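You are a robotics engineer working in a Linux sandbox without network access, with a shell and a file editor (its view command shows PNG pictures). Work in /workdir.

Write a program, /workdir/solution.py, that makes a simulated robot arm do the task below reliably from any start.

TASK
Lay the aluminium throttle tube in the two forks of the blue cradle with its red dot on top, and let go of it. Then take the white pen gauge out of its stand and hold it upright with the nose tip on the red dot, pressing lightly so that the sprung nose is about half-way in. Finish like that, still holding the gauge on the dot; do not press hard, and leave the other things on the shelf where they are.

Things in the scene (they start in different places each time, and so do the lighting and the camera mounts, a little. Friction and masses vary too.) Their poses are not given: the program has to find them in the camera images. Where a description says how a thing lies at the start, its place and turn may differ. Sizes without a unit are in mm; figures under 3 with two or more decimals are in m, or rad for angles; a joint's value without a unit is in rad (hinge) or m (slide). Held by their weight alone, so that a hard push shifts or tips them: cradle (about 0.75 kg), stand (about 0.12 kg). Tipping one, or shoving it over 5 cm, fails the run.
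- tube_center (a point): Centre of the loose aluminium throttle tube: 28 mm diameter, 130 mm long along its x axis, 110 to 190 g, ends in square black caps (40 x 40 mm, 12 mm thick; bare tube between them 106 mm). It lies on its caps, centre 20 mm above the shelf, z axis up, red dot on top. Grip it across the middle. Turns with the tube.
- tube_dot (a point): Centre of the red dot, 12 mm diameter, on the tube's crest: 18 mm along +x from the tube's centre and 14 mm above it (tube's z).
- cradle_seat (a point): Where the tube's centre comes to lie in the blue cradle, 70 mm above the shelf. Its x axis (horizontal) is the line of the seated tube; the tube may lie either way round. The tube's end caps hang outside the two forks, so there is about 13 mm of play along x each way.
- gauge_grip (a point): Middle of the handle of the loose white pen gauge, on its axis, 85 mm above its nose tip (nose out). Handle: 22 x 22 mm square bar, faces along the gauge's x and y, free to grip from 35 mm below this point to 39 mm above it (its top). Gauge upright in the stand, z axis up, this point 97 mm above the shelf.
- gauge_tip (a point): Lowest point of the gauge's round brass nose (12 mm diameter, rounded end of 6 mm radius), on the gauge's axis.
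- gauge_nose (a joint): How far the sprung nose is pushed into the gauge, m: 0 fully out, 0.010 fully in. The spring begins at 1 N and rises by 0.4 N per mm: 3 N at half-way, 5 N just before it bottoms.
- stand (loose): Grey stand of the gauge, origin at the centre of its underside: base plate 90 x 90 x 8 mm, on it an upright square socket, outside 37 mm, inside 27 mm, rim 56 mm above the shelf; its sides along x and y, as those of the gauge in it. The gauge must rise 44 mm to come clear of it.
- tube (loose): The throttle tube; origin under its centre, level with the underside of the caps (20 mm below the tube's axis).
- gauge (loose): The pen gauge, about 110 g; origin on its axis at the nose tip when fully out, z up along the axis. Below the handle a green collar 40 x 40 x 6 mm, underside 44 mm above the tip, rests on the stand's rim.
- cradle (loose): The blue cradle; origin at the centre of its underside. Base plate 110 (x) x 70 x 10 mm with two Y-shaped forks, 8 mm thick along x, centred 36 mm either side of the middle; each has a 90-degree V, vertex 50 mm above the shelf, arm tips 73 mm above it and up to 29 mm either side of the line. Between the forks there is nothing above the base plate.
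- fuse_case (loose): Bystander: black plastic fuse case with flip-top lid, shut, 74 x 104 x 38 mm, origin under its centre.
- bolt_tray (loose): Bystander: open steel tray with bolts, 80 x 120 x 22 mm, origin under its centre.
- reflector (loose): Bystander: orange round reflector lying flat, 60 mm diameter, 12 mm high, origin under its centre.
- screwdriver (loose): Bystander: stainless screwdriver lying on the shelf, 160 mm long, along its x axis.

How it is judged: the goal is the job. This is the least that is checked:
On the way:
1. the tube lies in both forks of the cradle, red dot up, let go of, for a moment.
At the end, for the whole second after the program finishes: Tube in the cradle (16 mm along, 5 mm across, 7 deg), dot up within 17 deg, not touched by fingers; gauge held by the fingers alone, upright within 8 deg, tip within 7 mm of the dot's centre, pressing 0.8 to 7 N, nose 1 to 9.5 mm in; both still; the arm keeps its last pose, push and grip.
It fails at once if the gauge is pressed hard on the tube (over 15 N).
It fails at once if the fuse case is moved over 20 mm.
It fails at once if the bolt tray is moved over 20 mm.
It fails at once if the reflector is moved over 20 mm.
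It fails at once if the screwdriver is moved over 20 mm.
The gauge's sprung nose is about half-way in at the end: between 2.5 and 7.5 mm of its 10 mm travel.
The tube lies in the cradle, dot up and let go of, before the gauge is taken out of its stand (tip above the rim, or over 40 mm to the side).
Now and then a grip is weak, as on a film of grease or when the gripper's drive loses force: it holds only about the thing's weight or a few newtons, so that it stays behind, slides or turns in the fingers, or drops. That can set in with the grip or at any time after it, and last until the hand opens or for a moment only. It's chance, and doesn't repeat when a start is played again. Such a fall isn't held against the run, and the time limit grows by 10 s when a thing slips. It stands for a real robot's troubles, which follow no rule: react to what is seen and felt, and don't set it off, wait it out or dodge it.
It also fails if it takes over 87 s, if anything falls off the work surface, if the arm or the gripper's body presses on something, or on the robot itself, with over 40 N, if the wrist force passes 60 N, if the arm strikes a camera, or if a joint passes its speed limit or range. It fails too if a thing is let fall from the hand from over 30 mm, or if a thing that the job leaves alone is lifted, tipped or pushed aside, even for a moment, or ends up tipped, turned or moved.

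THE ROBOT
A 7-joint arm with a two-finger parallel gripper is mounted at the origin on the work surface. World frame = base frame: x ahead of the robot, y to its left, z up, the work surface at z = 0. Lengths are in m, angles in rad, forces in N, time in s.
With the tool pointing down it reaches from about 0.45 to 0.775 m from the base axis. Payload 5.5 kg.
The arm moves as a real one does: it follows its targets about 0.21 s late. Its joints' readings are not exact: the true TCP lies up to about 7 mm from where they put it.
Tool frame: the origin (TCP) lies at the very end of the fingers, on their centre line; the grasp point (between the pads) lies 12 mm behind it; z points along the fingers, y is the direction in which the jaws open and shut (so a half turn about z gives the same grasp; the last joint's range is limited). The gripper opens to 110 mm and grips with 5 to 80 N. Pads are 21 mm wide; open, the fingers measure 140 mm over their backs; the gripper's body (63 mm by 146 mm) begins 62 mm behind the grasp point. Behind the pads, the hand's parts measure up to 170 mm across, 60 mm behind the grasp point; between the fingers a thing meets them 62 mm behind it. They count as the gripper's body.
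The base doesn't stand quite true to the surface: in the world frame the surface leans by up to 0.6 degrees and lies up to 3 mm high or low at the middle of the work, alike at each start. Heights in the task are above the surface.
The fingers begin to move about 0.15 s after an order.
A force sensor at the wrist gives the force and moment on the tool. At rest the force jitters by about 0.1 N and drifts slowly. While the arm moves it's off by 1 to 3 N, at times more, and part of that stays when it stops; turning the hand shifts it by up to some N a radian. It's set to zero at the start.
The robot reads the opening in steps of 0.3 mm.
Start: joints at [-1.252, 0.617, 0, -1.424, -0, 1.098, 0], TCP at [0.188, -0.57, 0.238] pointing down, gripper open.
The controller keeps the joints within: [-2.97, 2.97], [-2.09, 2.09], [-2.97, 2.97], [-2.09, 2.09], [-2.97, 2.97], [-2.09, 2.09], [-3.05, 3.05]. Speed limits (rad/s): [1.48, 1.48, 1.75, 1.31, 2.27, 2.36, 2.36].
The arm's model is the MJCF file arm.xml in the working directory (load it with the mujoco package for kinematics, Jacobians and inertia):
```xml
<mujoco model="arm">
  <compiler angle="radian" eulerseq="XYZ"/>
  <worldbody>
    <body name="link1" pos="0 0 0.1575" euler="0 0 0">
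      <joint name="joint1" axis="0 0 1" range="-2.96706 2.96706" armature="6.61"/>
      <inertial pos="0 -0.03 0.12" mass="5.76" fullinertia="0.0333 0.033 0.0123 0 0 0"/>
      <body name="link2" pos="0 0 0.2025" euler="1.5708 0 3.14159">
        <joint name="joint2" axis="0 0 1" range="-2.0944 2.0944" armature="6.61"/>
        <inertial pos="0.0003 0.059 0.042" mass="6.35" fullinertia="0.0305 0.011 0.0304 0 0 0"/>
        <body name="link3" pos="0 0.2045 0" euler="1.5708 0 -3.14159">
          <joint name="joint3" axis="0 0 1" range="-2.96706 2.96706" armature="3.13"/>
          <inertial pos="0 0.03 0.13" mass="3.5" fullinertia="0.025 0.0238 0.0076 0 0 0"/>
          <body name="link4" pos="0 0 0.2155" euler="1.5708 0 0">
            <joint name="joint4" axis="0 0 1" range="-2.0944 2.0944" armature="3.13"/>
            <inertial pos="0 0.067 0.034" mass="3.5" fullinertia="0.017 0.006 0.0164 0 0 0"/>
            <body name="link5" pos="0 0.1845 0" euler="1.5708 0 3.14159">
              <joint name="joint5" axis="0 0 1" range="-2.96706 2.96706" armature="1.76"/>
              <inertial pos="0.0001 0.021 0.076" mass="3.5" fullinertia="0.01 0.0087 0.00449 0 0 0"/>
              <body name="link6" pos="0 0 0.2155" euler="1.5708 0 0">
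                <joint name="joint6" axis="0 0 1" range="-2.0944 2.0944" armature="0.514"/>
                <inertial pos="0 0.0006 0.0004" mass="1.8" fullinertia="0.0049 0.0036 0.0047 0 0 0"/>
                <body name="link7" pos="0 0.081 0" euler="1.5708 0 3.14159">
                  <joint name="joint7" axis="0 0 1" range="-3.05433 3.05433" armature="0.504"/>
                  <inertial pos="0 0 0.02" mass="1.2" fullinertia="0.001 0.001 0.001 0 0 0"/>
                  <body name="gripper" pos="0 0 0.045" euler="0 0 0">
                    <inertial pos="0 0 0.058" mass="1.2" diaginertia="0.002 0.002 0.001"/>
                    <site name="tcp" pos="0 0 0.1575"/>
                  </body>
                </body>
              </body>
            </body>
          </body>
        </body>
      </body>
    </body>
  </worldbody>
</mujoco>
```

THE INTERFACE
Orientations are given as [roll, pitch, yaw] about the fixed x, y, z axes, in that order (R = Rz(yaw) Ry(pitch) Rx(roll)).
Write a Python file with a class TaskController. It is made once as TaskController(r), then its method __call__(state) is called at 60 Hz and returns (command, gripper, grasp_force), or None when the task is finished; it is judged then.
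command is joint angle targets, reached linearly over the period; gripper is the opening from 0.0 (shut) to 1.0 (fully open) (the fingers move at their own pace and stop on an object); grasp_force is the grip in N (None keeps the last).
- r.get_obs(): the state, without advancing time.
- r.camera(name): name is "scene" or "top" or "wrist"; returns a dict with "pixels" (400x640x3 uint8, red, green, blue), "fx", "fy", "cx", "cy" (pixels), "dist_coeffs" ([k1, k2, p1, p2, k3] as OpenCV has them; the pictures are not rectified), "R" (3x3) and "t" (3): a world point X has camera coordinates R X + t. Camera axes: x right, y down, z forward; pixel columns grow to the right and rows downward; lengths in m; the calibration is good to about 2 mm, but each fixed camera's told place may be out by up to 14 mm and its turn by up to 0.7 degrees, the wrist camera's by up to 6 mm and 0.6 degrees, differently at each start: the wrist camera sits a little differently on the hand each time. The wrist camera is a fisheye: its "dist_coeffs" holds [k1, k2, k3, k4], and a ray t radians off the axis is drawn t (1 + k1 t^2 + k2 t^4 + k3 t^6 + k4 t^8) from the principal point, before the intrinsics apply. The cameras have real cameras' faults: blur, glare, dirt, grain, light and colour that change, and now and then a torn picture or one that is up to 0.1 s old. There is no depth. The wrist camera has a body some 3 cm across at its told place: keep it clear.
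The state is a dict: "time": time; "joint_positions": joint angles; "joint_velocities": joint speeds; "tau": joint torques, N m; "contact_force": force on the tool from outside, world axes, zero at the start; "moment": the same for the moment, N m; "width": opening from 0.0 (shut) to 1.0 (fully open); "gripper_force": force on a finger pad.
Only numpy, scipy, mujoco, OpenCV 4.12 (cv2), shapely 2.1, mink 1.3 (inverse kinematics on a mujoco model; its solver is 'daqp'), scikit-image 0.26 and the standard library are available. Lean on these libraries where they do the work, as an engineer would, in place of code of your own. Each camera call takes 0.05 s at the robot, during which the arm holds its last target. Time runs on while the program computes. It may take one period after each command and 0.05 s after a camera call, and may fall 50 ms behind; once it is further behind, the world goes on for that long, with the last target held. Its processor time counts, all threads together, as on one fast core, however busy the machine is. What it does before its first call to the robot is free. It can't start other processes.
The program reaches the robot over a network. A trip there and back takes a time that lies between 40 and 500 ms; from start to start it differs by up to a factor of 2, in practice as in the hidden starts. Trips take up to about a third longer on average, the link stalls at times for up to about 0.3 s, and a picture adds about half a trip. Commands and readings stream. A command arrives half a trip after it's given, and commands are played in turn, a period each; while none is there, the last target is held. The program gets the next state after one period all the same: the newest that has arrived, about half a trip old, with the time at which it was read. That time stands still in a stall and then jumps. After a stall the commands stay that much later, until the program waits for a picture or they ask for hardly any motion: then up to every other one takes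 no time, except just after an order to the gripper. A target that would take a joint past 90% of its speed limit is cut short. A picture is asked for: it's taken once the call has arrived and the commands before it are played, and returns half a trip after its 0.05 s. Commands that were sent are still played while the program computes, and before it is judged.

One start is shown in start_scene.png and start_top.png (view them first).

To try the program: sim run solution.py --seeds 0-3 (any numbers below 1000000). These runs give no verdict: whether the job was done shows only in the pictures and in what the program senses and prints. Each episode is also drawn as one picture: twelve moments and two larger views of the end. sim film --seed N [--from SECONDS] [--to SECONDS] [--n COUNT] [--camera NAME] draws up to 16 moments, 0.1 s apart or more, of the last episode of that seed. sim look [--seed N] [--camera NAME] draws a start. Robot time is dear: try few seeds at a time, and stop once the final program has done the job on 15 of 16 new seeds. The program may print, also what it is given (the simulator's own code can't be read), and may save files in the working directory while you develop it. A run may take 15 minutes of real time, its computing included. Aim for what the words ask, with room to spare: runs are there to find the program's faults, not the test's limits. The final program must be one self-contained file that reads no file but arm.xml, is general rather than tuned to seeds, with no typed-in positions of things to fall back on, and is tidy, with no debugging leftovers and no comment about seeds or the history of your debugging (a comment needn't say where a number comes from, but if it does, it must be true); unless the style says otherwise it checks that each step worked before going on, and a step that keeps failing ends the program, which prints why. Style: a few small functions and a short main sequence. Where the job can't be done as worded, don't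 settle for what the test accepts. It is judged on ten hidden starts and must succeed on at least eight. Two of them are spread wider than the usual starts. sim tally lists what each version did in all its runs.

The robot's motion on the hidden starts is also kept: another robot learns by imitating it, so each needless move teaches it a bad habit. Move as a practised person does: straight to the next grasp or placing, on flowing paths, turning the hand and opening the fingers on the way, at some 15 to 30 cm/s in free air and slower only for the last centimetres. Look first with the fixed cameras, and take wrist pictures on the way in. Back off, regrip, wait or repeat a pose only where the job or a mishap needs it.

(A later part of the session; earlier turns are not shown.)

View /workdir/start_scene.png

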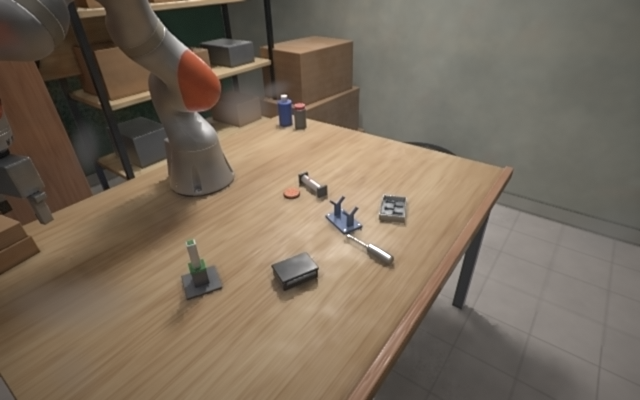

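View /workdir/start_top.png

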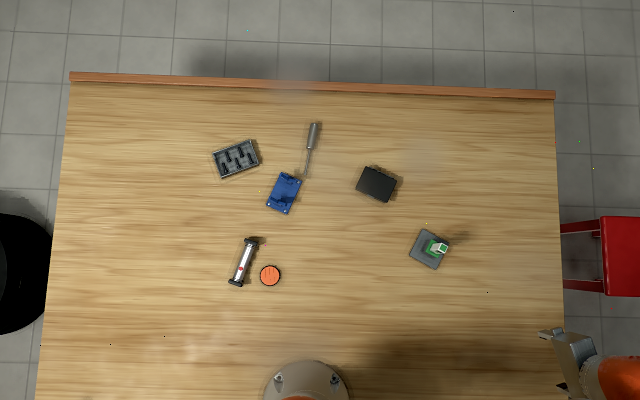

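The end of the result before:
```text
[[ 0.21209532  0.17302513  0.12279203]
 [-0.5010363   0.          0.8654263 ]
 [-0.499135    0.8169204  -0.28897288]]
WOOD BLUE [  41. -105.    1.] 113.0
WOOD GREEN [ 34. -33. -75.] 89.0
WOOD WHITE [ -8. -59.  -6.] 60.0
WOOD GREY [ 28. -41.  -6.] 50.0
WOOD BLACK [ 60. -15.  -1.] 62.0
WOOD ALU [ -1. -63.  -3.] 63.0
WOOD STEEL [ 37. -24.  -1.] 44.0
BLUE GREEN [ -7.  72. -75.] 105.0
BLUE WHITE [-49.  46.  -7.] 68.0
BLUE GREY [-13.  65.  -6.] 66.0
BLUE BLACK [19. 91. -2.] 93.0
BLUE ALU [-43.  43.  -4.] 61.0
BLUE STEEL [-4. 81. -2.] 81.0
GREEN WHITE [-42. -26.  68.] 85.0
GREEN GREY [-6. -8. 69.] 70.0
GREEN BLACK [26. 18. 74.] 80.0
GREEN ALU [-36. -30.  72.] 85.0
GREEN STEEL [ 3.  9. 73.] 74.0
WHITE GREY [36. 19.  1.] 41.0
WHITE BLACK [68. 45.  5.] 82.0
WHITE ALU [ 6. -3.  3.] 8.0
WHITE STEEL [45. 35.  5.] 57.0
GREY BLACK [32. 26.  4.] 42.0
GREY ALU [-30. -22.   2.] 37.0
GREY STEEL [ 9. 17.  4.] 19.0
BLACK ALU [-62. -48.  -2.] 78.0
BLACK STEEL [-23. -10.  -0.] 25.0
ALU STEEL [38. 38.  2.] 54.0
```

```bash
cd /workdir; python - <<'E'
s=open('dev/vis.py').read()
a=s.index('# Brightness and two hue'); b=s.index('class View')
s=s[:a]+'''def features(rgb):
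    """Brightness (weighed low, as shadows change it), blueness, greenness, and a hue that shading leaves alone."""
    r, g, b = rgb[..., 0], rgb[..., 1], rgb[..., 2]
    return np.stack([0.17 * (r + g + b), 0.87 * b - 0.5 * r, 0.82 * g - 0.5 * r - 0.29 * b, 250 * (b - r) / (b + r + 30)], axis=-1)


def colour_step(pair):
    """The step in features between two colours. Metal and white may be of any brightness, so only hue counts there."""
    has = lambda colour: (pair == colour).all(axis=2).any(axis=0)
    by_hue = (has(ALU) | has(WHITE)) & ~has(BLACK)
    return np.subtract(*features(pair)) * np.where(by_hue[:, None], (0, 0, 1, 1), (1, 1, 1, 0))


'''+s[b:]
s=s.replace("cv2.transform(self.pixels.astype(np.float32), FEATURES * WOOD / (wood + 1))","features(cv2.GaussianBlur(self.pixels * np.float32(WOOD / (wood + 1)), (0, 0), 0.7))")
s=s.replace("step = np.subtract(*colours_of(parts)[sides])","step = colour_step(colours_of(parts)[sides])").replace("np.linalg.norm(step @ FEATURES.T, axis=1) > FAINT","np.linalg.norm(step, axis=1) > 30")
s=s.replace("unit(step @ FEATURES.T)","unit(step)").replace("reshape(-1, 6)","reshape(-1, 8)").replace("slope[..., :3]","slope[0]").replace("slope[..., 3:]","slope[1]")
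s=s.replace("slope = np.dstack([cv2.Sobel(smooth, -1, *d, ksize=1, scale=0.5) for d in ((1, 0), (0, 1))])","slope = [cv2.Sobel(smooth, -1, *d, ksize=1, scale=0.5) for d in ((1, 0), (0, 1))]")
s=s.replace("cv2.GaussianBlur(view.features, (0, 0), 1.0)","cv2.GaussianBlur(view.features, (0, 0), 0.8)")
s=s.replace("    smooth = cv2.GaussianBlur(view.features, (0, 0), 0.7)\n","").replace("sample(smooth, uv[:, None]","sample(view.features, uv[:, None]")
s=s.replace("count = (np.linalg.norm(b - a, axis=1) / spacing).astype(int)","count = np.rint(np.linalg.norm(np.cross(b - a, unit(a - eye)), axis=1) / spacing).astype(int)")
s=s.replace("box((0, 0, 124), (16, 16, 1), GREEN), box((0, 0, 29), (22, 22, 30), WHITE)","box((0, 0, 124.5), (16, 16, 2), GREEN), box((0, 0, 32), (22, 22, 24), WHITE)")
open('dev/vis.py','w').write(s)
s=open('dev/ctl0.py').read()
s=s.replace('''[span(d, 2 if i < 2 else 4) * (MM if i < 3 else DEG) if d >= 4 else [0] for i, d in enumerate(doubt)]''','''[span(d, step) * u if d >= least else [0] for d, step, least, u in zip(doubt, (2, 2, 5, 6, 6, 4), (4, 4, 10, 6, 6, 4), [MM] * 3 + [DEG] * 3)]''')
a=s.index('    over = nearest(robot, upright(w["cradle"], .10)'); b=s.index('    robot.opening = 50 * MM\n    yield from robot.wait(1.5, lambda: robot.width > .045)')
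s=s[:a]+'''    side = np.sign(apply(inv(w["cradle"]), grasp[:3, 3])[1])
    over = nearest(robot, upright(w["cradle"] @ pose((0, side * .075, 0)), .10) @ DOWN, 2)
    yield from robot.move([(raised(grasp, .09), .2), (over, FREE)], .7)
    if robot.width < .02: print('LOST tube'); yield from robot.look(); return
    view, hand = yield from robot.look()
    tube = fit(view, {"tube": hand @ held}, robot.fingers(hand), hand @ held, (3, .5, 3, 3, 3, .5))[0]["tube"]
    print('in hand', (inv(hand @ held) @ tube)[:3, 3] / MM)
    held = inv(hand) @ tube
    cradle = fit(view, {"cradle": w["cradle"]}, {**robot.fingers(hand), "tube": tube}, w["cradle"], (16, 16, 8, .5, .5, 4))[0]["cradle"]
    print('cradle', (cradle - w["cradle"])[:3, 3] / MM)
    seat = nearest(robot, upright(cradle @ pose((0, 0, .07))) @ DOWN, 2) @ pose((-held[0, 3], 0, -held[2, 3]))
    yield from robot.move([(raised(seat, .035), .2), (raised(seat, .007), .08)], .4)
    robot.grip = 10
    view, hand = yield from robot.look()
    c2 = fit(view, {"cradle": cradle}, {**robot.fingers(hand), "tube": hand @ held}, cradle, (3, 3, 3, .5, .5, 2))[0]["cradle"]
    print('cradle again', (inv(cradle) @ c2 @ pose((0, 0, .07)))[:3, 3] / MM)
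    f0 = robot.force()
    yield from robot.move([(raised(seat, -.007), .005)], .1, lambda: robot.force(2)[2] - f0[2] > 2)
    print('contact', (robot.hand - seat)[:3, 3] / MM, robot.force(3) - f0)
    robot.aim(robot.hand)
    yield from robot.wait(.7)
    print('rest', (robot.hand - seat)[:3, 3] / MM, robot.force(3) - f0)
    robot.grip = 40
'''+s[b:]
s=s.replace("self.settle(8 * MM)","self.settle(3 * MM)").replace(".014 + .073 + .035",".014 + .073 + .045")
open('dev/ctl0.py','w').write(s)
E
cat > dev/logtail.py <<'E'

import pickle as _pk, time as _tm, traceback as _tb
_Base=TaskController; _fit=fit; _F=[None]; _N=[0]
def _rec(kind,x): _pk.dump((kind,x),_F[0]); _F[0].flush()
def fit(view,poses,others,frame,doubt,*a,**k):
    t=_tm.process_time(); out=_fit(view,poses,others,frame,doubt,*a,**k)
    _rec('fits',dict(shot=view.shot['n'],T=view.T,poses=poses,others=others,frame=frame,doubt=doubt,out=out,cpu=_tm.process_time()-t)); return out
class _R:
    def __init__(s,r): s.r=r
    def get_obs(s): return s.r.get_obs()
    def camera(s,n):
        d=s.r.camera(n); d['name']=n; d['time']=s.r.get_obs()['time']; d['n']=_N[0]; _N[0]+=1
        if _F[0] is None:
            tag='%05d'%(abs(d['t'].sum())*1e7%1e5); print('tag',tag); _F[0]=open(f'data/run_{tag}_{int(_tm.time())%100000}.log','wb')
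        _rec('shots',d); return d
class TaskController(_Base):
    def __init__(s,r): super().__init__(_R(r))
    def __call__(s,st):
        try: out=super().__call__(st)
        except Exception: print(_tb.format_exc()); out=None
        if out is not None: _rec('log',(st,out,s.robot.hand,s.robot.target))
        return out
E
python - <<'E'
s=open('/workdir/dev/show.py').read()
a=s.index('def load'); b=s.index("if __name__")
s=s[:a]+'''def read(fn):
    D=dict(log=[],fits=[],shots=[]); f=open(fn,'rb')
    try:
        while True: k,x=pickle.load(f); D[k].append(x)
    except Exception: pass
    for x in D['fits']: x['shot']=D['shots'][x['shot']]
    return D
def load(tag): return read(max(glob.glob(f'data/run_{tag}*.log'),key=os.path.getmtime))
'''+s[b:]
open('/workdir/dev/show.py','w').write(s)
E
cat dev/vis.py dev/ctl0.py > dev/cur.py; cat > dev/t_old.py <<'E'
import pickle,glob,time
import cur as V
from draw import *
D=pickle.load(open(glob.glob('data/run_13030*.pkl')[0],'rb')); ims=[]
for f in D['fits'][3:]:
    t=time.time(); v=V.View(f['shot'],f['T']); t1=time.time(); P,q=V.fit(v,f['poses'],f['others'],f['frame'],f['doubt']); k=list(P)[0]
    print(k,(P[k][:3,3]*1e3).round(1),(f['out'][0][k][:3,3]*1e3).round(1),q,t1-t,time.time()-t1)
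    ims.append(overlay(V,v,P,f['others'],k=6))
montage(ims,4,size=(490,490))
E
python dev/t_old.py
```

View /workdir/m.png

```text
tube [ 562.8 -305.    23.8] [ 566.7 -309.3   25.5] 0.703125 0.03503990173339844 0.06451225280761719
tube [615.8  43.2 110.5] [615.2  43.  109.8] 0.30337078651685395 0.013370275497436523 0.029092788696289062
cradle [ 6.167e+02  5.090e+01 -1.000e-01] [615.6  49.9   8.8] 0.9298245614035088 0.013035774230957031 0.03393125534057617
tube [616.7  50.8  73.4] [616.5  50.7  75.3] 0.5841584158415841 0.008629083633422852 0.06300759315490723
stand [518.8 203.    4. ] [5.161e+02 2.027e+02 2.000e-01] 0.8762376237623762 0.013391494750976562 0.04007411003112793
gauge [516.5 202.6  12.2] [516.  202.8  12.2] 0.9081632653061225 0.008723020553588867 0.029778718948364258
gauge [614.5  54.1 124.7] [614.6  54.1 124.7] 0.7777777777777778 0.013501882553100586 0.024369239807128906
tube [616.3  50.1  75.1] [616.   50.3  75.3] 0.7961165048543689 0.007764577865600586 0.04570150375366211
```

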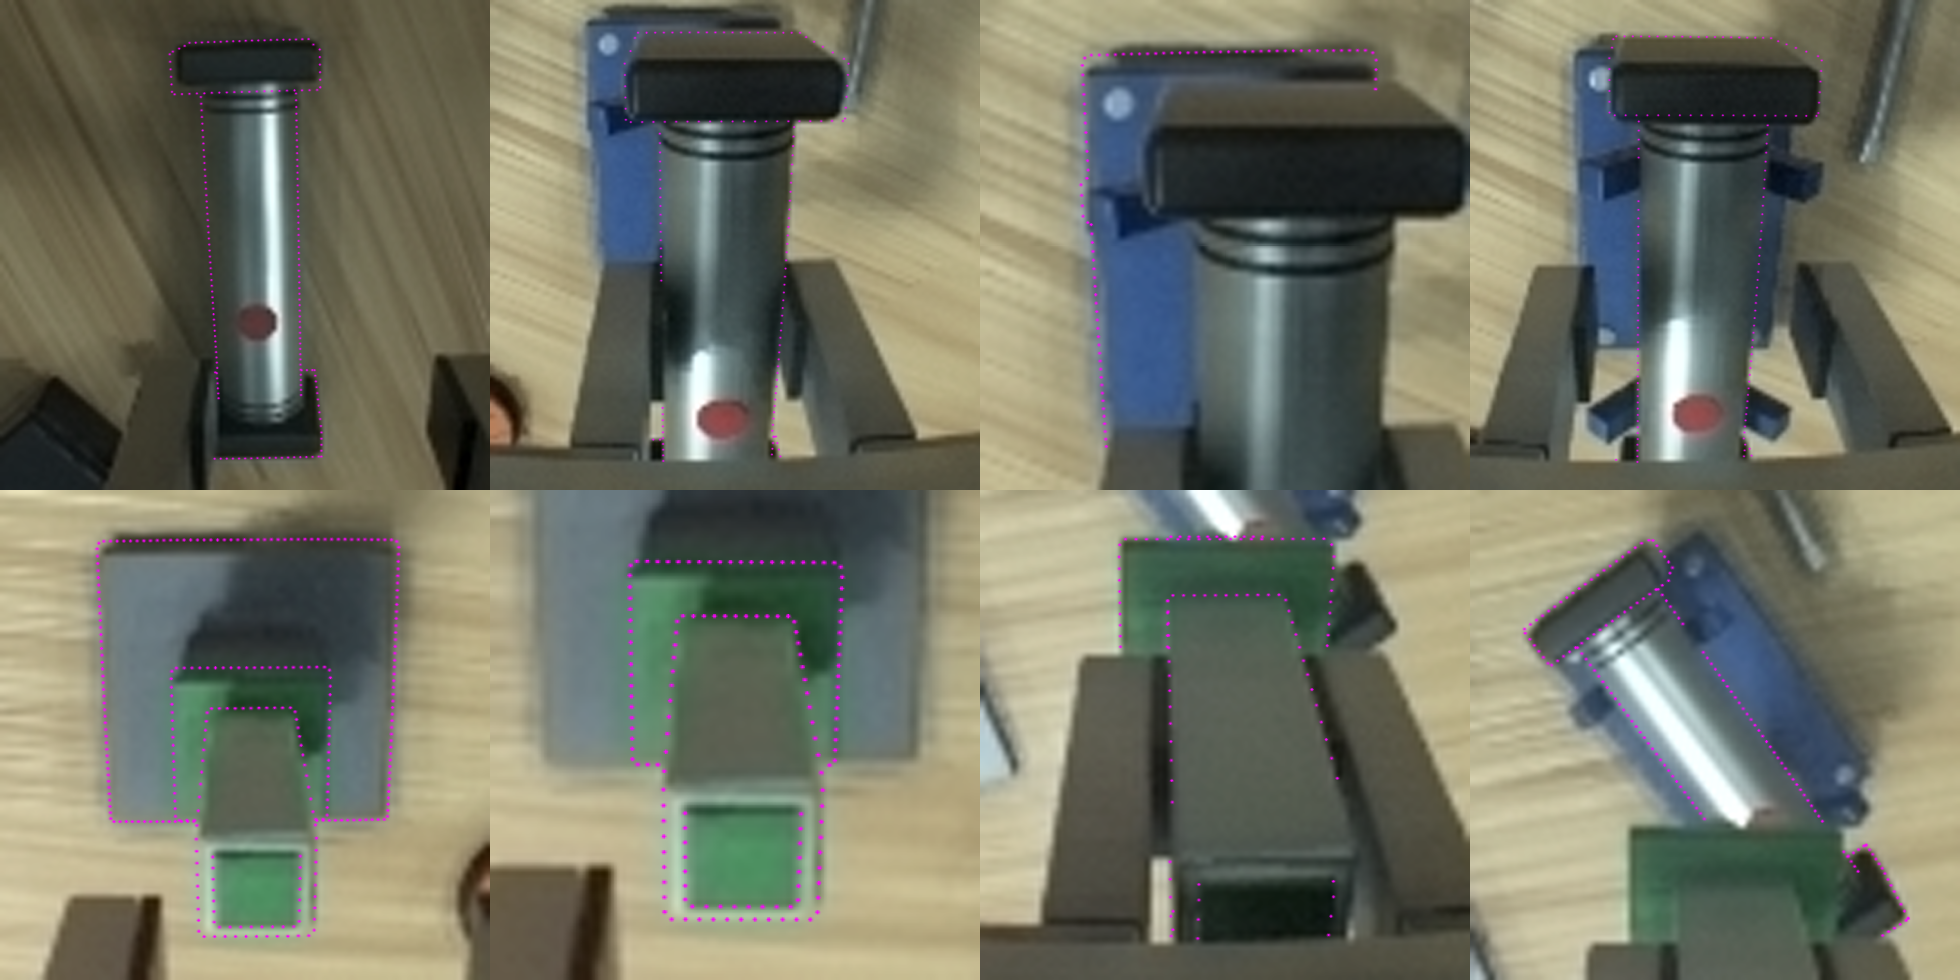

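```bash
cd /workdir; cat dev/cur.py dev/logtail.py > try.py; sim run try.py --seeds 0-3
```

```text
seed 0: ran (27.36 s, 0.37 s of it while the program computed)
  peaks (forces smoothed over 0.04 s; joint_speed as a share of its limit): {'wrist_N': 4.08, 'joint_speed': 0.39}
  printed:
    tag 64252
    tube [-2.81154074 -0.84017901 -1.44671118]
    in hand [0.99041481 0.16038122 0.34014442]
    cradle [-3.7729518   4.41242233 -0.37583292]
    cradle again [-0.89524673  0.94886698 69.28831463]
    contact [-0.06016995 -0.02269252 -0.51436618] [-0.26191672 -0.66708584  1.82047241]
    rest [-0.10938201 -0.01351396 -0.60778092] [0.08788435 0.24678898 0.42417899]
    released [-0.07900633  0.67554621 69.14433102] [-1.36536909 -1.27398293 -0.61129846]
    gauge [-8.81940163  1.69751394  3.24303809] [-0.57193756  0.25824514  0.00375008]
    in hand [ 1.62666333  1.08296958 72.96281098] [ 0.19135694  0.70885161 72.99630752]
    tube again [ 0.21516206  1.6248196  -0.06148063]
    press [ 0.01153987  0.00288509 -2.07018699] [-0.43138895 -0.08077181  2.8598835 ]
seed 1: ran (25.56 s, 0.18 s of it while the program computed)
  peaks (forces smoothed over 0.04 s; joint_speed as a share of its limit): {'wrist_N': 4.57, 'joint_speed': 0.46}
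  printed:
    tag 13030
    tube [ 16.56946459 -18.96485291   4.40727942]
    in hand [-1.15339102 -0.01336009 -0.40735776]
    cradle [-4.15882545  4.36456204 -0.65430507]
    cradle again [ 0.71620099 -1.10307972 70.12534707]
    contact [ 2.88444281e-03 -5.77272056e-02  5.81563596e+00] [ 0.70077445 -1.61532811  2.06245224]
    rest [-0.04818352 -0.05311554  5.7316396 ] [ 0.20426621 -0.5907232   0.45403302]
    released [ 0.07701843 -0.3993061  73.84671856] [ -3.65228681   2.93508592 179.32478203]
    gauge [-2.19681121  6.38655564  4.29716558] [-0.62498838  0.04526412 -0.01414628]
    in hand [ 2.54582672  0.26231016 72.88973396] [ 0.58540065  0.72019445 72.99409994]
    tube again [-0.49413723 -0.73482312  0.54611112]
    press [ 0.0284881  -0.00985595 -3.40266964] [-0.1096823  -0.013938    3.08629167]
seed 2: ran (31.52 s, 0.43 s of it while the program computed)
  peaks (forces smoothed over 0.04 s; joint_speed as a share of its limit): {'wrist_N': 21.83, 'joint_speed': 0.33}
  printed:
    tag 43510
    tube [-2.61302497 -1.09813388  5.64241013]
    in hand [ 0.15267831  0.07936317 -0.51635716]
    cradle [-8.46659078  3.12141351  2.32651448]
    cradle again [-1.28448772 -0.13823764 70.89012686]
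    contact [-0.04772362  0.00268458  2.23420359] [-0.12416911 -0.25138235  2.03212631]
    rest [-0.09059312  0.00246044  2.00620502] [ 0.24470504 -0.25490577  0.22747435]
    released [-9.95506232e-01  1.67120271e-02  7.33903347e+01] [ 3.05434207 -0.9937607   0.30829117]
    gauge [-9.09656075  0.71982948  2.74092757] [-0.16375615  0.30940557  0.00672351]
    in hand [ 0.85783824  1.18815294 73.13936204] [-0.24476901  0.9664398  72.99319203]
    tube again [-1.26921911  2.94755908  0.58017969]
    press [ 1.95235217e-02  2.24513636e-03 -8.80919641e+00] [-0.46061541  0.04692785  3.38968778]
seed 3: ran (28.88 s, 0.42 s of it while the program computed)
  peaks (forces smoothed over 0.04 s; joint_speed as a share of its limit): {'wrist_N': 2.93, 'joint_speed': 0.32}
  printed:
    tag 52353
    tube [-1.63150938 11.50505204  2.75038004]
    in hand [-1.4154259  -0.10501261 -0.48948781]
    cradle [ 2.00699672  2.46054394 -0.28237707]
    cradle again [ 0.26206909 -0.6130599  69.59681883]
    contact [-0.03913163 -0.03775479  4.41259009] [ 0.13687725 -1.02662293  2.3823916 ]
    rest [-0.08816779 -0.04341427  4.29018869] [0.13981425 0.08941361 0.6386806 ]
    released [ 0.28934753 -1.20670684 74.71649444] [2.31955732 2.87158646 0.29989517]
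    gauge [-0.79904733  0.51896228  3.64608321] [-0.07494183 -0.31487105 -0.00508568]
    in hand [ 1.8830584   0.85853569 73.05688388] [ 0.35790054  0.97141525 72.99265894]
    tube again [2.36519564 1.79211229 0.15583408]
    press [ 1.75074411e-02  4.64496994e-03 -8.94903245e+00] [-0.71298795  0.35688383  3.17791752]
seed 0 drawn, picture: /workdir/pics/film_9_0.png
seed 1 drawn, picture: /workdir/pics/film_9_1.png
seed 2 drawn, picture: /workdir/pics/film_9_2.png
seed 3 drawn, picture: /workdir/pics/film_9_3.png
4 run
```

```bash
cd /workdir; cat > dev/t2.py <<'E'
from show import *
ims=[]
for tag in sys.argv[1:]:
    D=load(tag)
    for f in D['fits']:
        if f['shot']['name']!='wrist' or 'palm' in f['poses'] or 'stand' in f['others']: continue
        ims.append(overlay(V,V.View(f['shot'],f['T']),f['out'][0],f['others'],k=6,text='%s %.2f'%(tag,f['out'][1])))
montage([ims[j*8+i] for i in range(8) for j in range(4)][:16],4,size=(490,490))
montage([ims[j*8+i] for i in range(8) for j in range(4)][16:],4,'z.png',size=(490,490))
E
python dev/show.py 43510; python dev/t2.py 64252 13030 43510 52353
```

View /workdir/m.png

View /workdir/z.png

View /workdir/p.png

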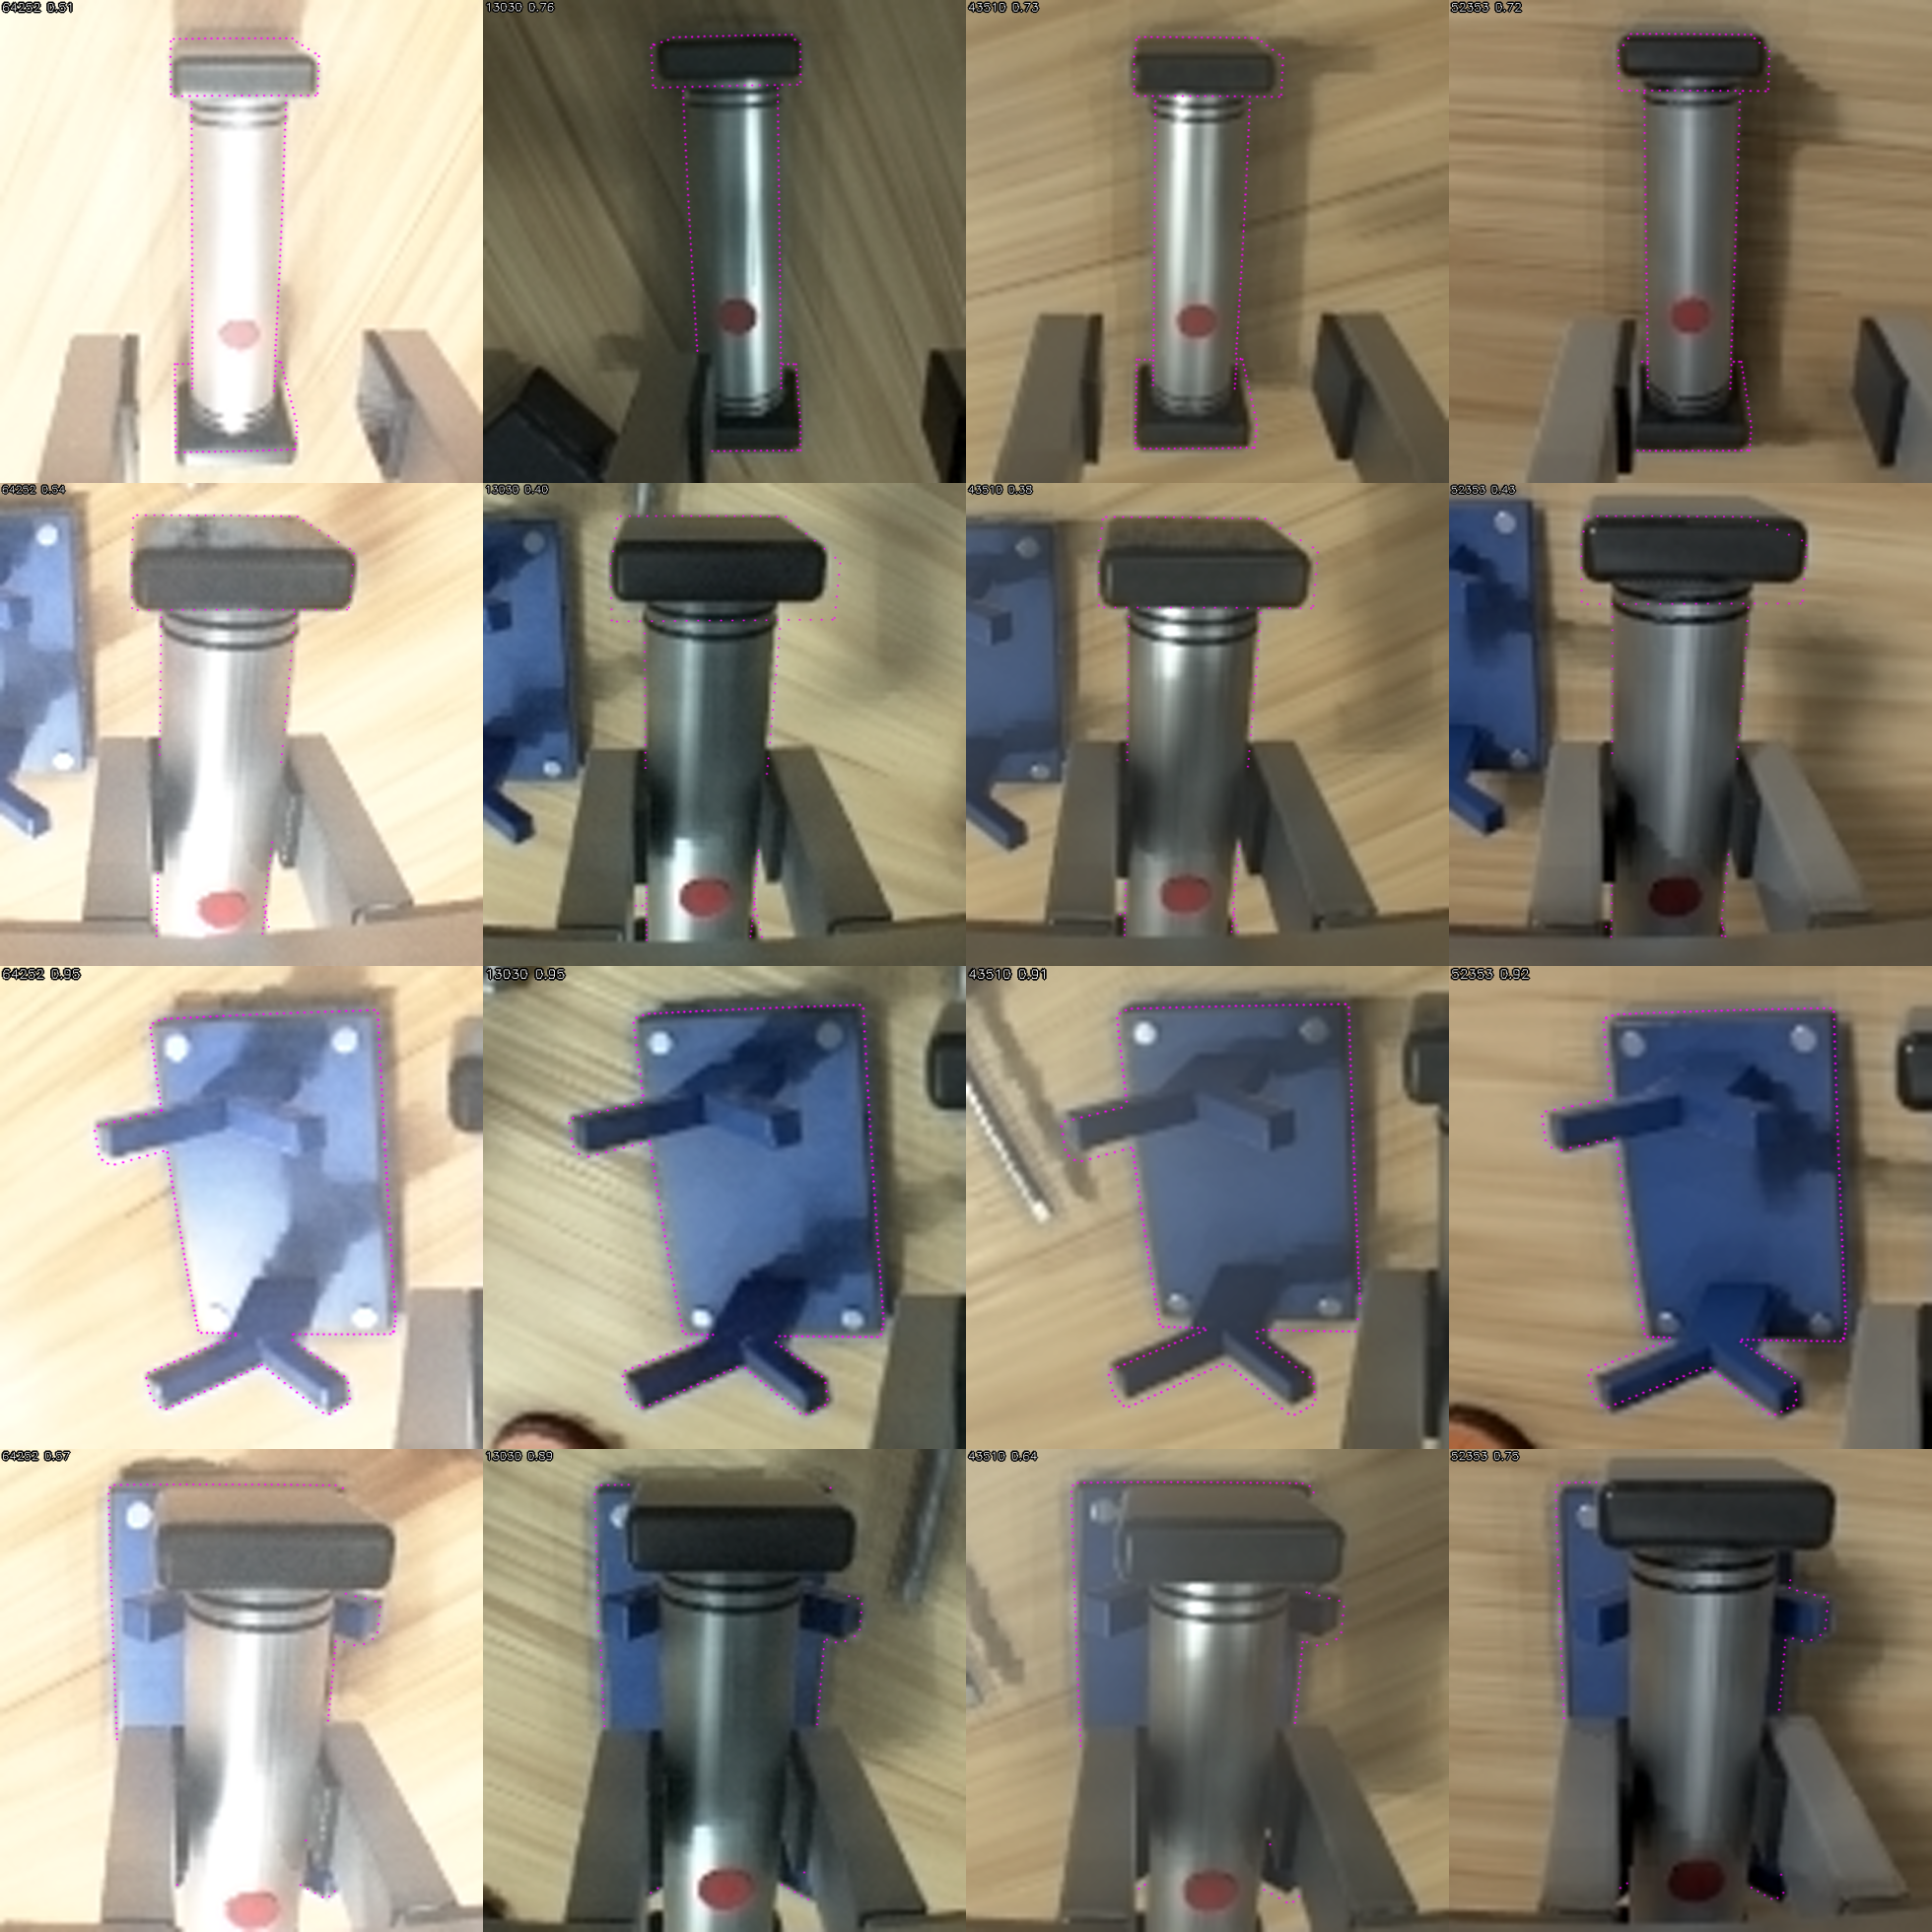

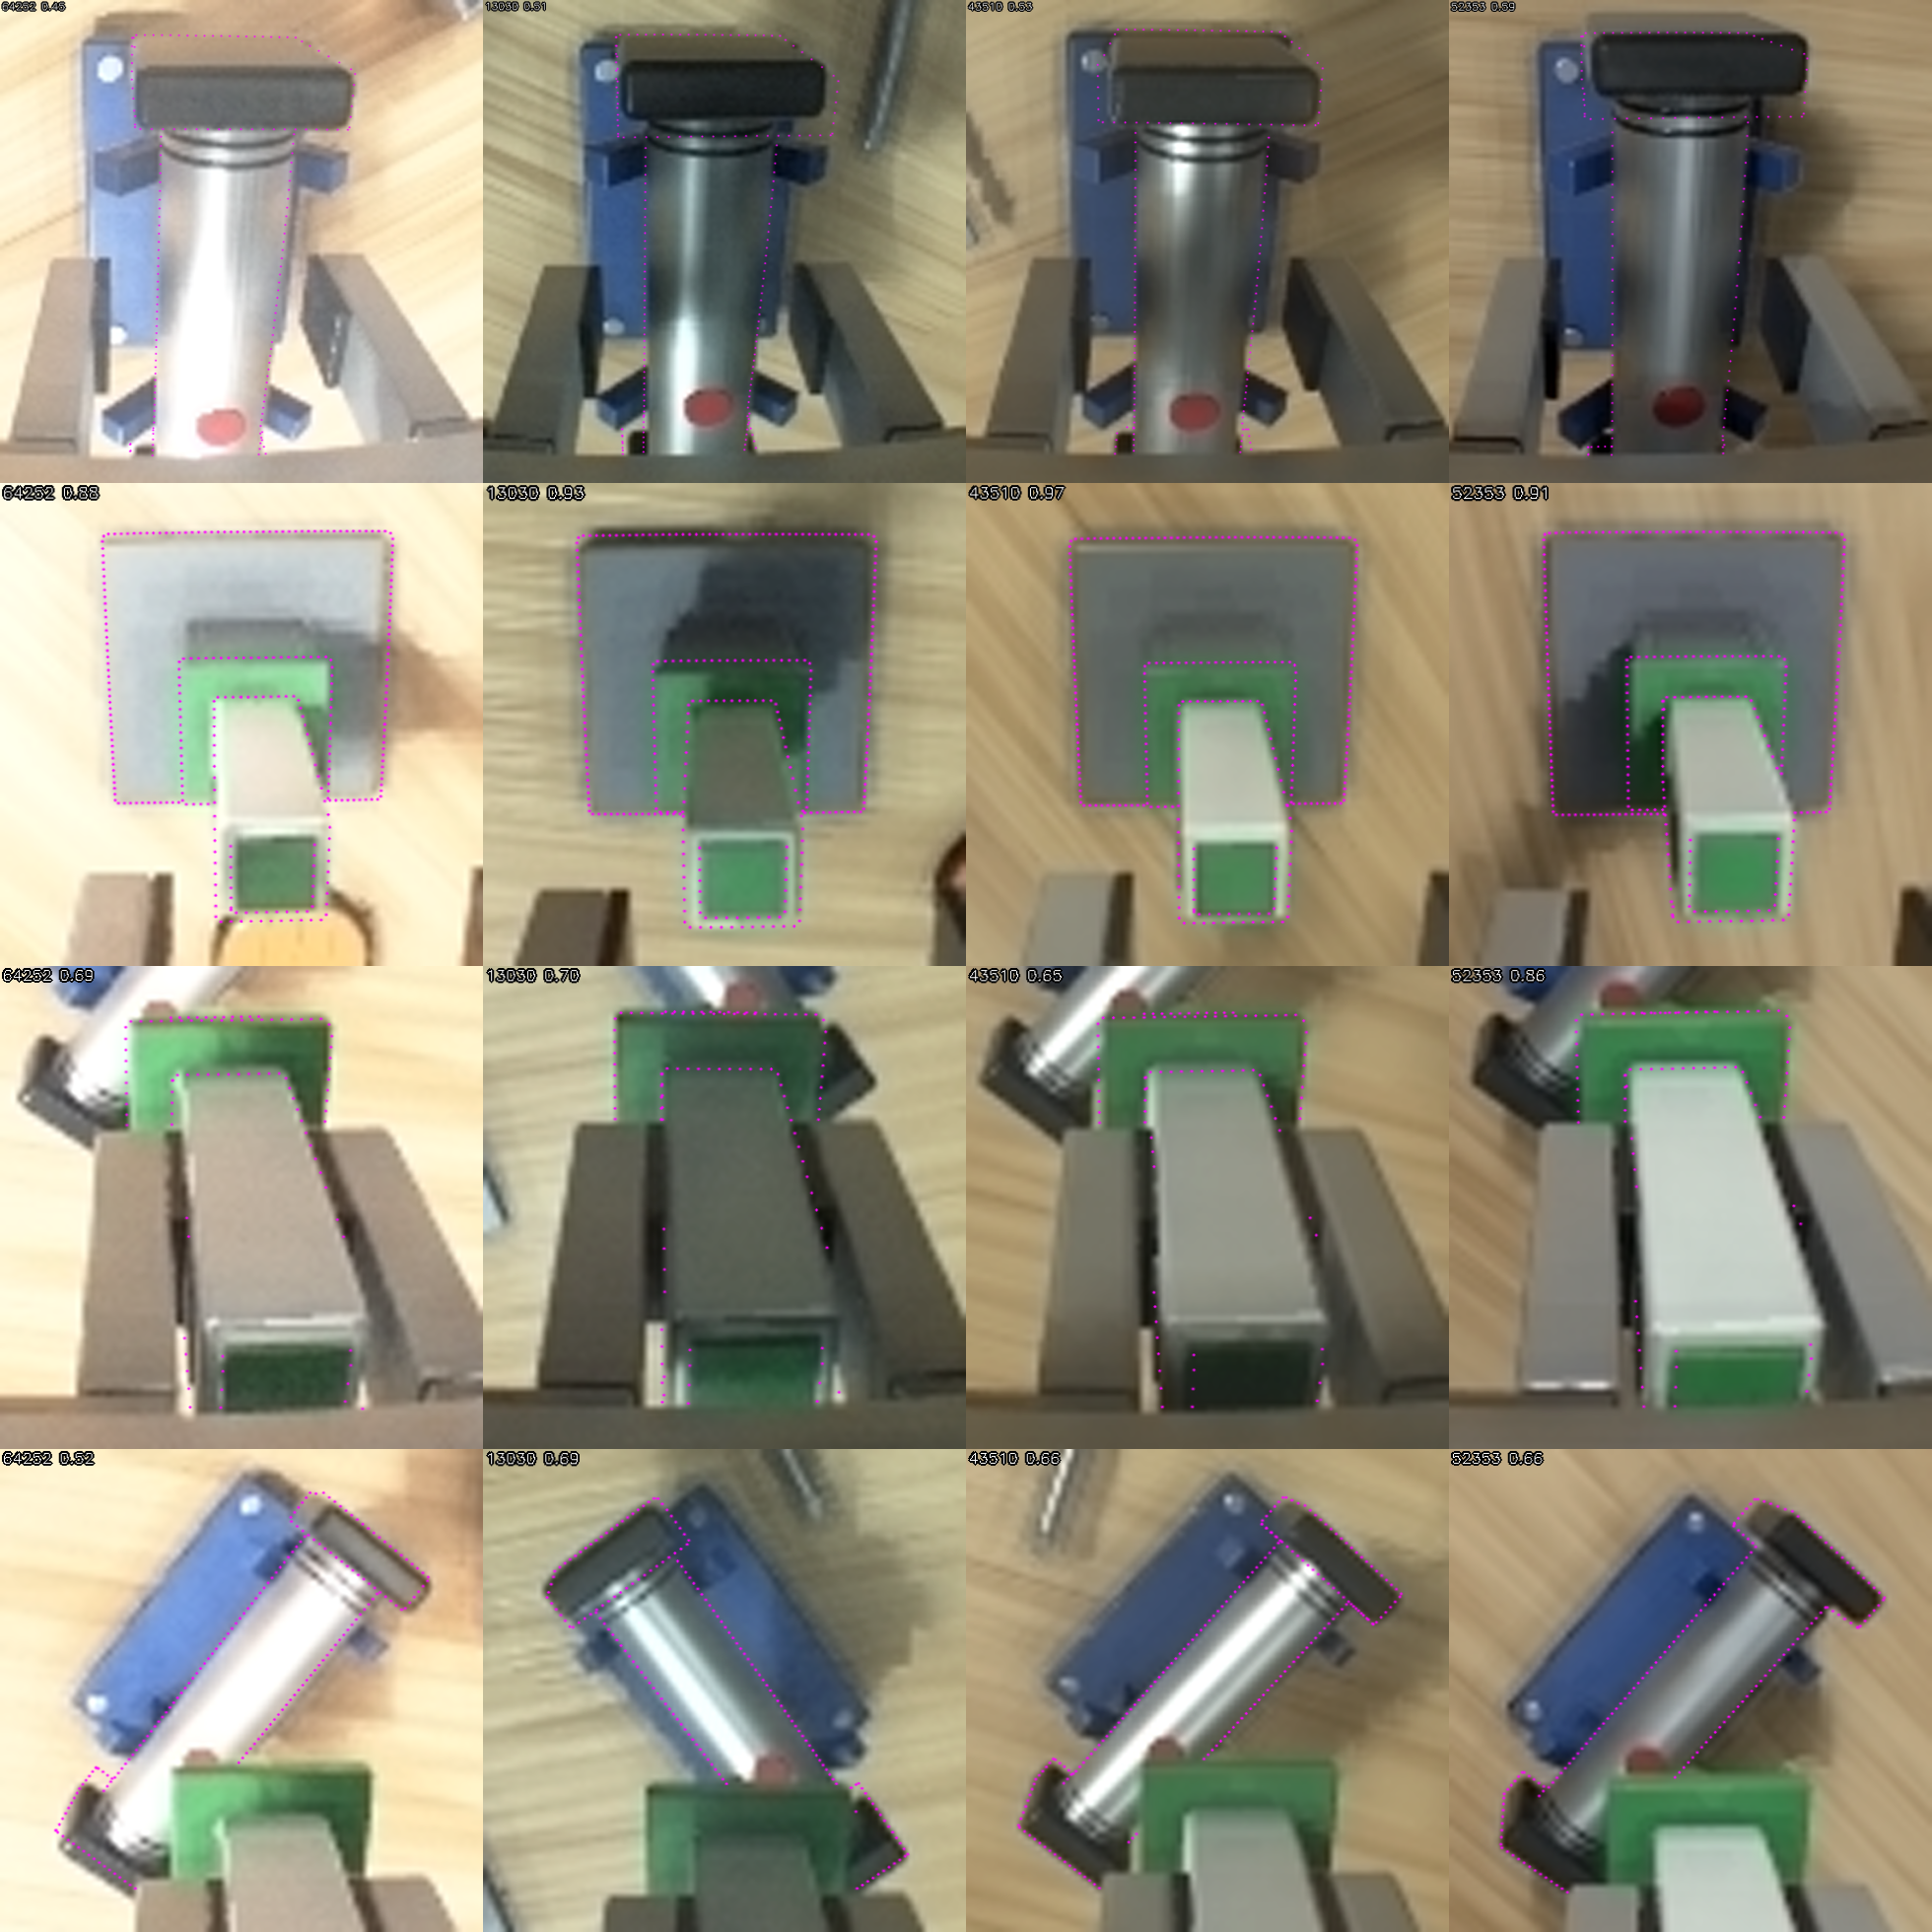

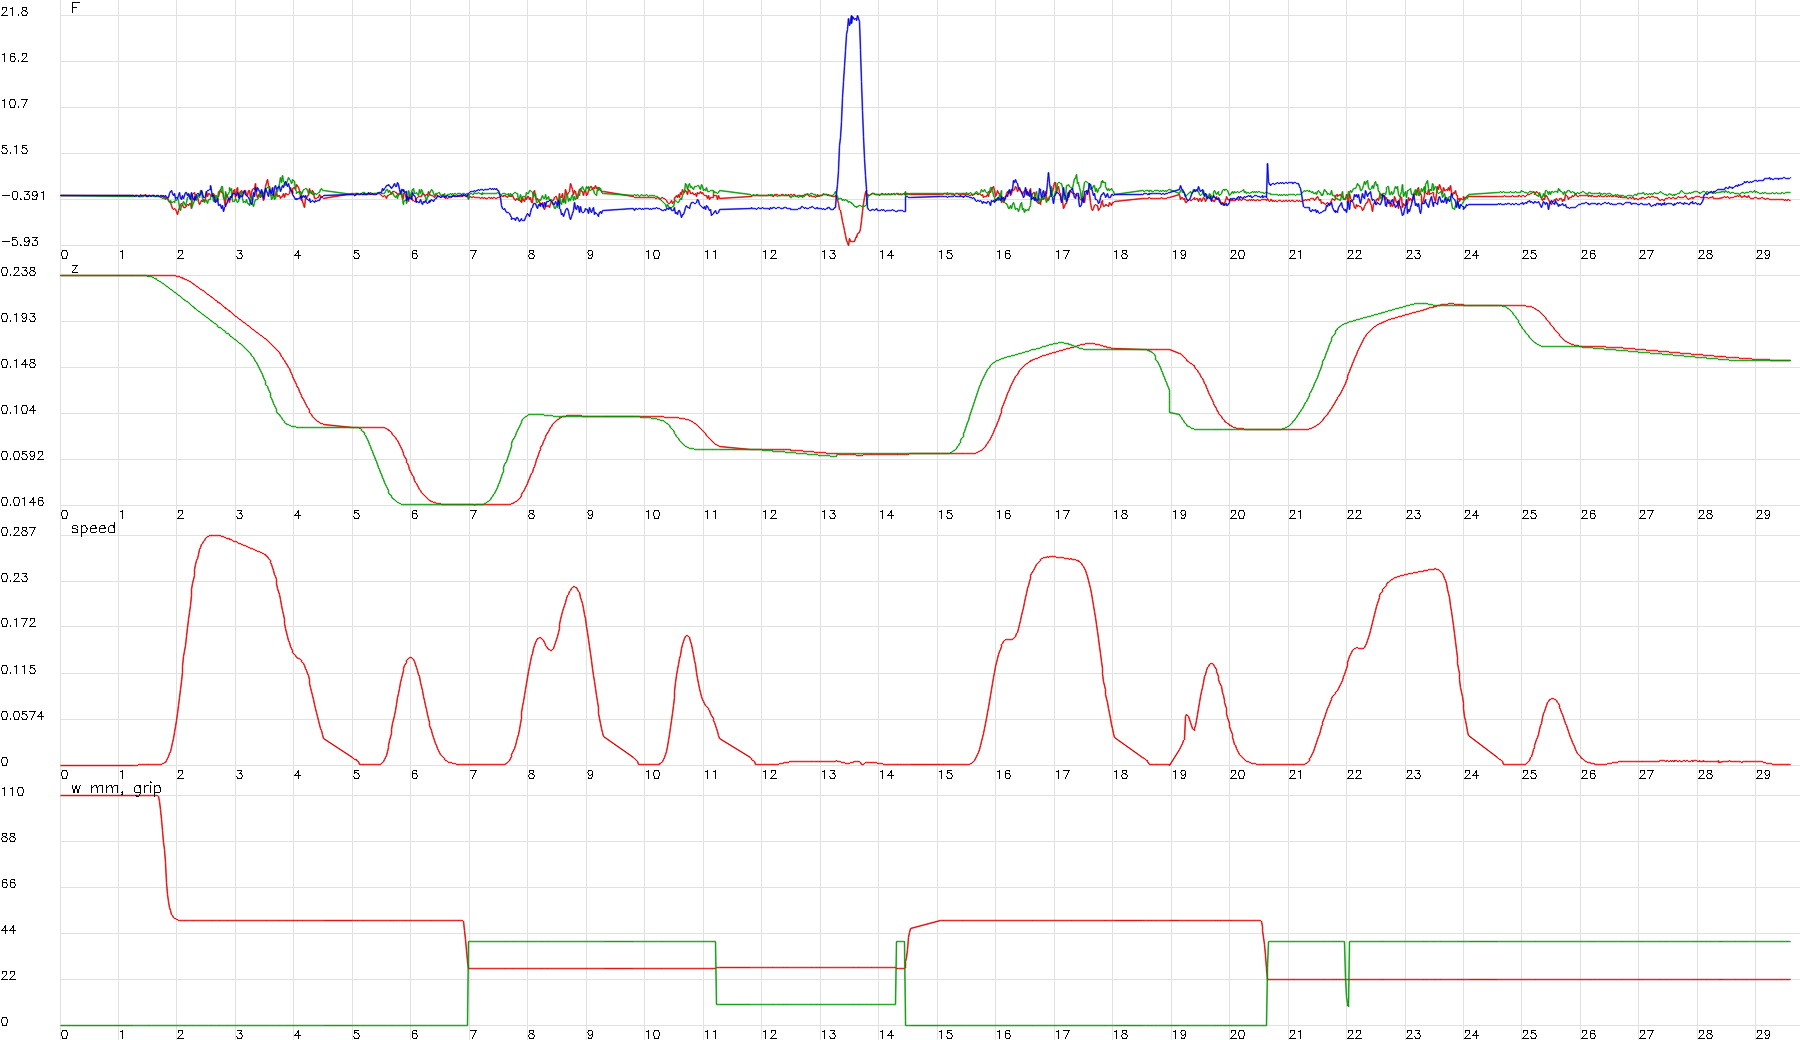

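```bash
cd /workdir; python - <<'E'
s=open('dev/vis.py').read()
a=s.index('def refine'); b=s.index('CELL = ')
s=s[:a]+'''BIAS=0.5
def refine(view, poses, others, frame, sigma, spacing=2.5 * MM, reach=(3, 3, 2, 2, 1.5, 1.5)):
    """Fit the poses to the picture's edges, sigma being their doubt. Also gives the share of the outline found."""
    offsets = np.arange(-5, 5.1, 0.25)
    delta, found = np.zeros(6), 0
    for window in reach:
        uv, normal, step, J = outline(view, moved(poses, frame, delta), others, frame, spacing)
        if len(uv) < 8:
            return poses, 0
        profile = np.einsum("nsc,nc->ns", sample(view.features, uv[:, None] + offsets[:, None] * normal[:, None]), step)
        slope, mid = profile[:, 4:] - profile[:, :-4], offsets[2:-2]
        peak = np.argmax(slope * np.exp(-0.5 * (mid / window) ** 2), axis=1)
        strength = slope[np.arange(len(uv)), peak]
        hill = np.maximum(slope - 0.5 * strength[:, None], 0) * (np.abs(mid - mid[peak, None]) <= 1.5)
        error = hill @ mid / (hill.sum(axis=1) + 1e-6)
        trust = np.clip(strength / max(np.percentile(strength, 70), 3), 0, 1) ** 2
        side = np.sign(step.sum(axis=1))
        kind = np.unique((step * side[:, None]).round(3), axis=0, return_inverse=True)[1]
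        bleed = side[:, None] * np.eye(kind.max() + 1)[kind]
        A = np.c_[np.einsum("knc,nc->nk", J, normal), bleed]
        prior = np.r_[sigma, np.full(bleed.shape[1], BIAS)] ** -2.
        change = np.zeros(len(prior))
        for _ in range(6):
            weight = W * trust / (1 + ((error - A @ change) / (0.4 * window)) ** 2) ** 2
            change = np.linalg.solve(A.T * weight @ A + np.diag(prior), A.T * weight @ error - np.pad(delta, (0, bleed.shape[1])) * prior)
        delta += change[:6]
        found = np.mean((np.abs(error - A @ change) < 0.8) & (strength > 2.5))
    return moved(poses, frame, delta), found

W=1
'''+s[b:]
open('dev/vis.py','w').write(s)
E
cat dev/vis.py dev/ctl0.py > dev/cur.py; cat > dev/t3.py <<'E'
import os; os.environ['MOD']='cur'
from show import *
tags='64252 13030 43510 52353'.split(); DD=[load(t) for t in tags]
contact=[-.5,5.8,2.2,4.4]
for bias,W in ((.001,1),(.5,1),(.5,4),(1,4)):
  V.BIAS=bias;V.W=W; print(bias,W)
  for D,c in zip(DD,contact):
    F=[f for f in D['fits'] if f['shot']['name']=='wrist']; o=[]
    for i in (0,2,5):
        f=F[i]; P,q=V.fit(V.View(f['shot'],f['T']),f['poses'],f['others'],f['frame'],f['doubt']); o.append(list(P.values())[0][:3,3]*1e3)
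    L=D['log']; zt=min(l[2][2,3] for l in L)*1e3; zg=[l[2][2,3] for l in L if l[0]['width']*110<23][3]*1e3
    zs=[l[2][2,3] for l in L if l[1][2]==10][-1]*1e3
    zf=L[-1][2][2,3]*1e3; fz=np.mean([l[0]['contact_force'][2] for l in L[-10:]]); base=np.median([l[0]['contact_force'][2] for l in L if 0<l[2][2,3]-zf/1e3-.0065<.006 and l[0]['width']*110<23 and l[0]['time']>L[-1][0]['time']-5])
    z0=zf+(fz-base-1)/.4
    print('tube %.1f cradle %.1f stand %.1f | seat err %.1f  press err %.1f'%(o[0][2]-20,o[1][2],o[2][2], zs-(zt-o[0][2]+o[1][2]+70), z0-(o[1][2]+84+zg-o[2][2]-12)))
E
python dev/t3.py
```

```text
0.001 1
tube -1.5 cradle -0.3 stand 3.4 | seat err -1.0  press err 2.0
tube 4.4 cradle -0.7 stand 4.3 | seat err 6.2  press err 4.0
tube 5.6 cradle 2.3 stand 2.9 | seat err 2.5  press err 0.9
tube 2.8 cradle -0.2 stand 3.6 | seat err 4.7  press err 1.5
0.5 1
tube -0.3 cradle 3.5 stand 1.8 | seat err -3.7  press err -3.4
tube 4.7 cradle 3.6 stand -0.1 | seat err 2.1  press err -4.6
tube 7.7 cradle 4.3 stand 4.0 | seat err 2.6  press err 0.1
tube 2.4 cradle 1.3 stand 1.5 | seat err 2.8  press err -2.1
0.5 4
tube 0.3 cradle 4.1 stand 0.2 | seat err -3.7  press err -5.6
tube 7.1 cradle 4.2 stand -2.7 | seat err 3.9  press err -7.8
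tube 9.2 cradle 4.7 stand 5.8 | seat err 3.6  press err 1.4
tube 3.0 cradle 1.4 stand 1.5 | seat err 3.3  press err -2.3
1 4
tube 0.7 cradle 4.0 stand 0.4 | seat err -3.3  press err -5.4
tube 7.6 cradle 4.1 stand -3.5 | seat err 4.5  press err -8.5
tube 9.5 cradle 4.9 stand 6.3 | seat err 3.8  press err 1.8
tube 4.9 cradle 1.5 stand 1.7 | seat err 5.1  press err -2.1
```

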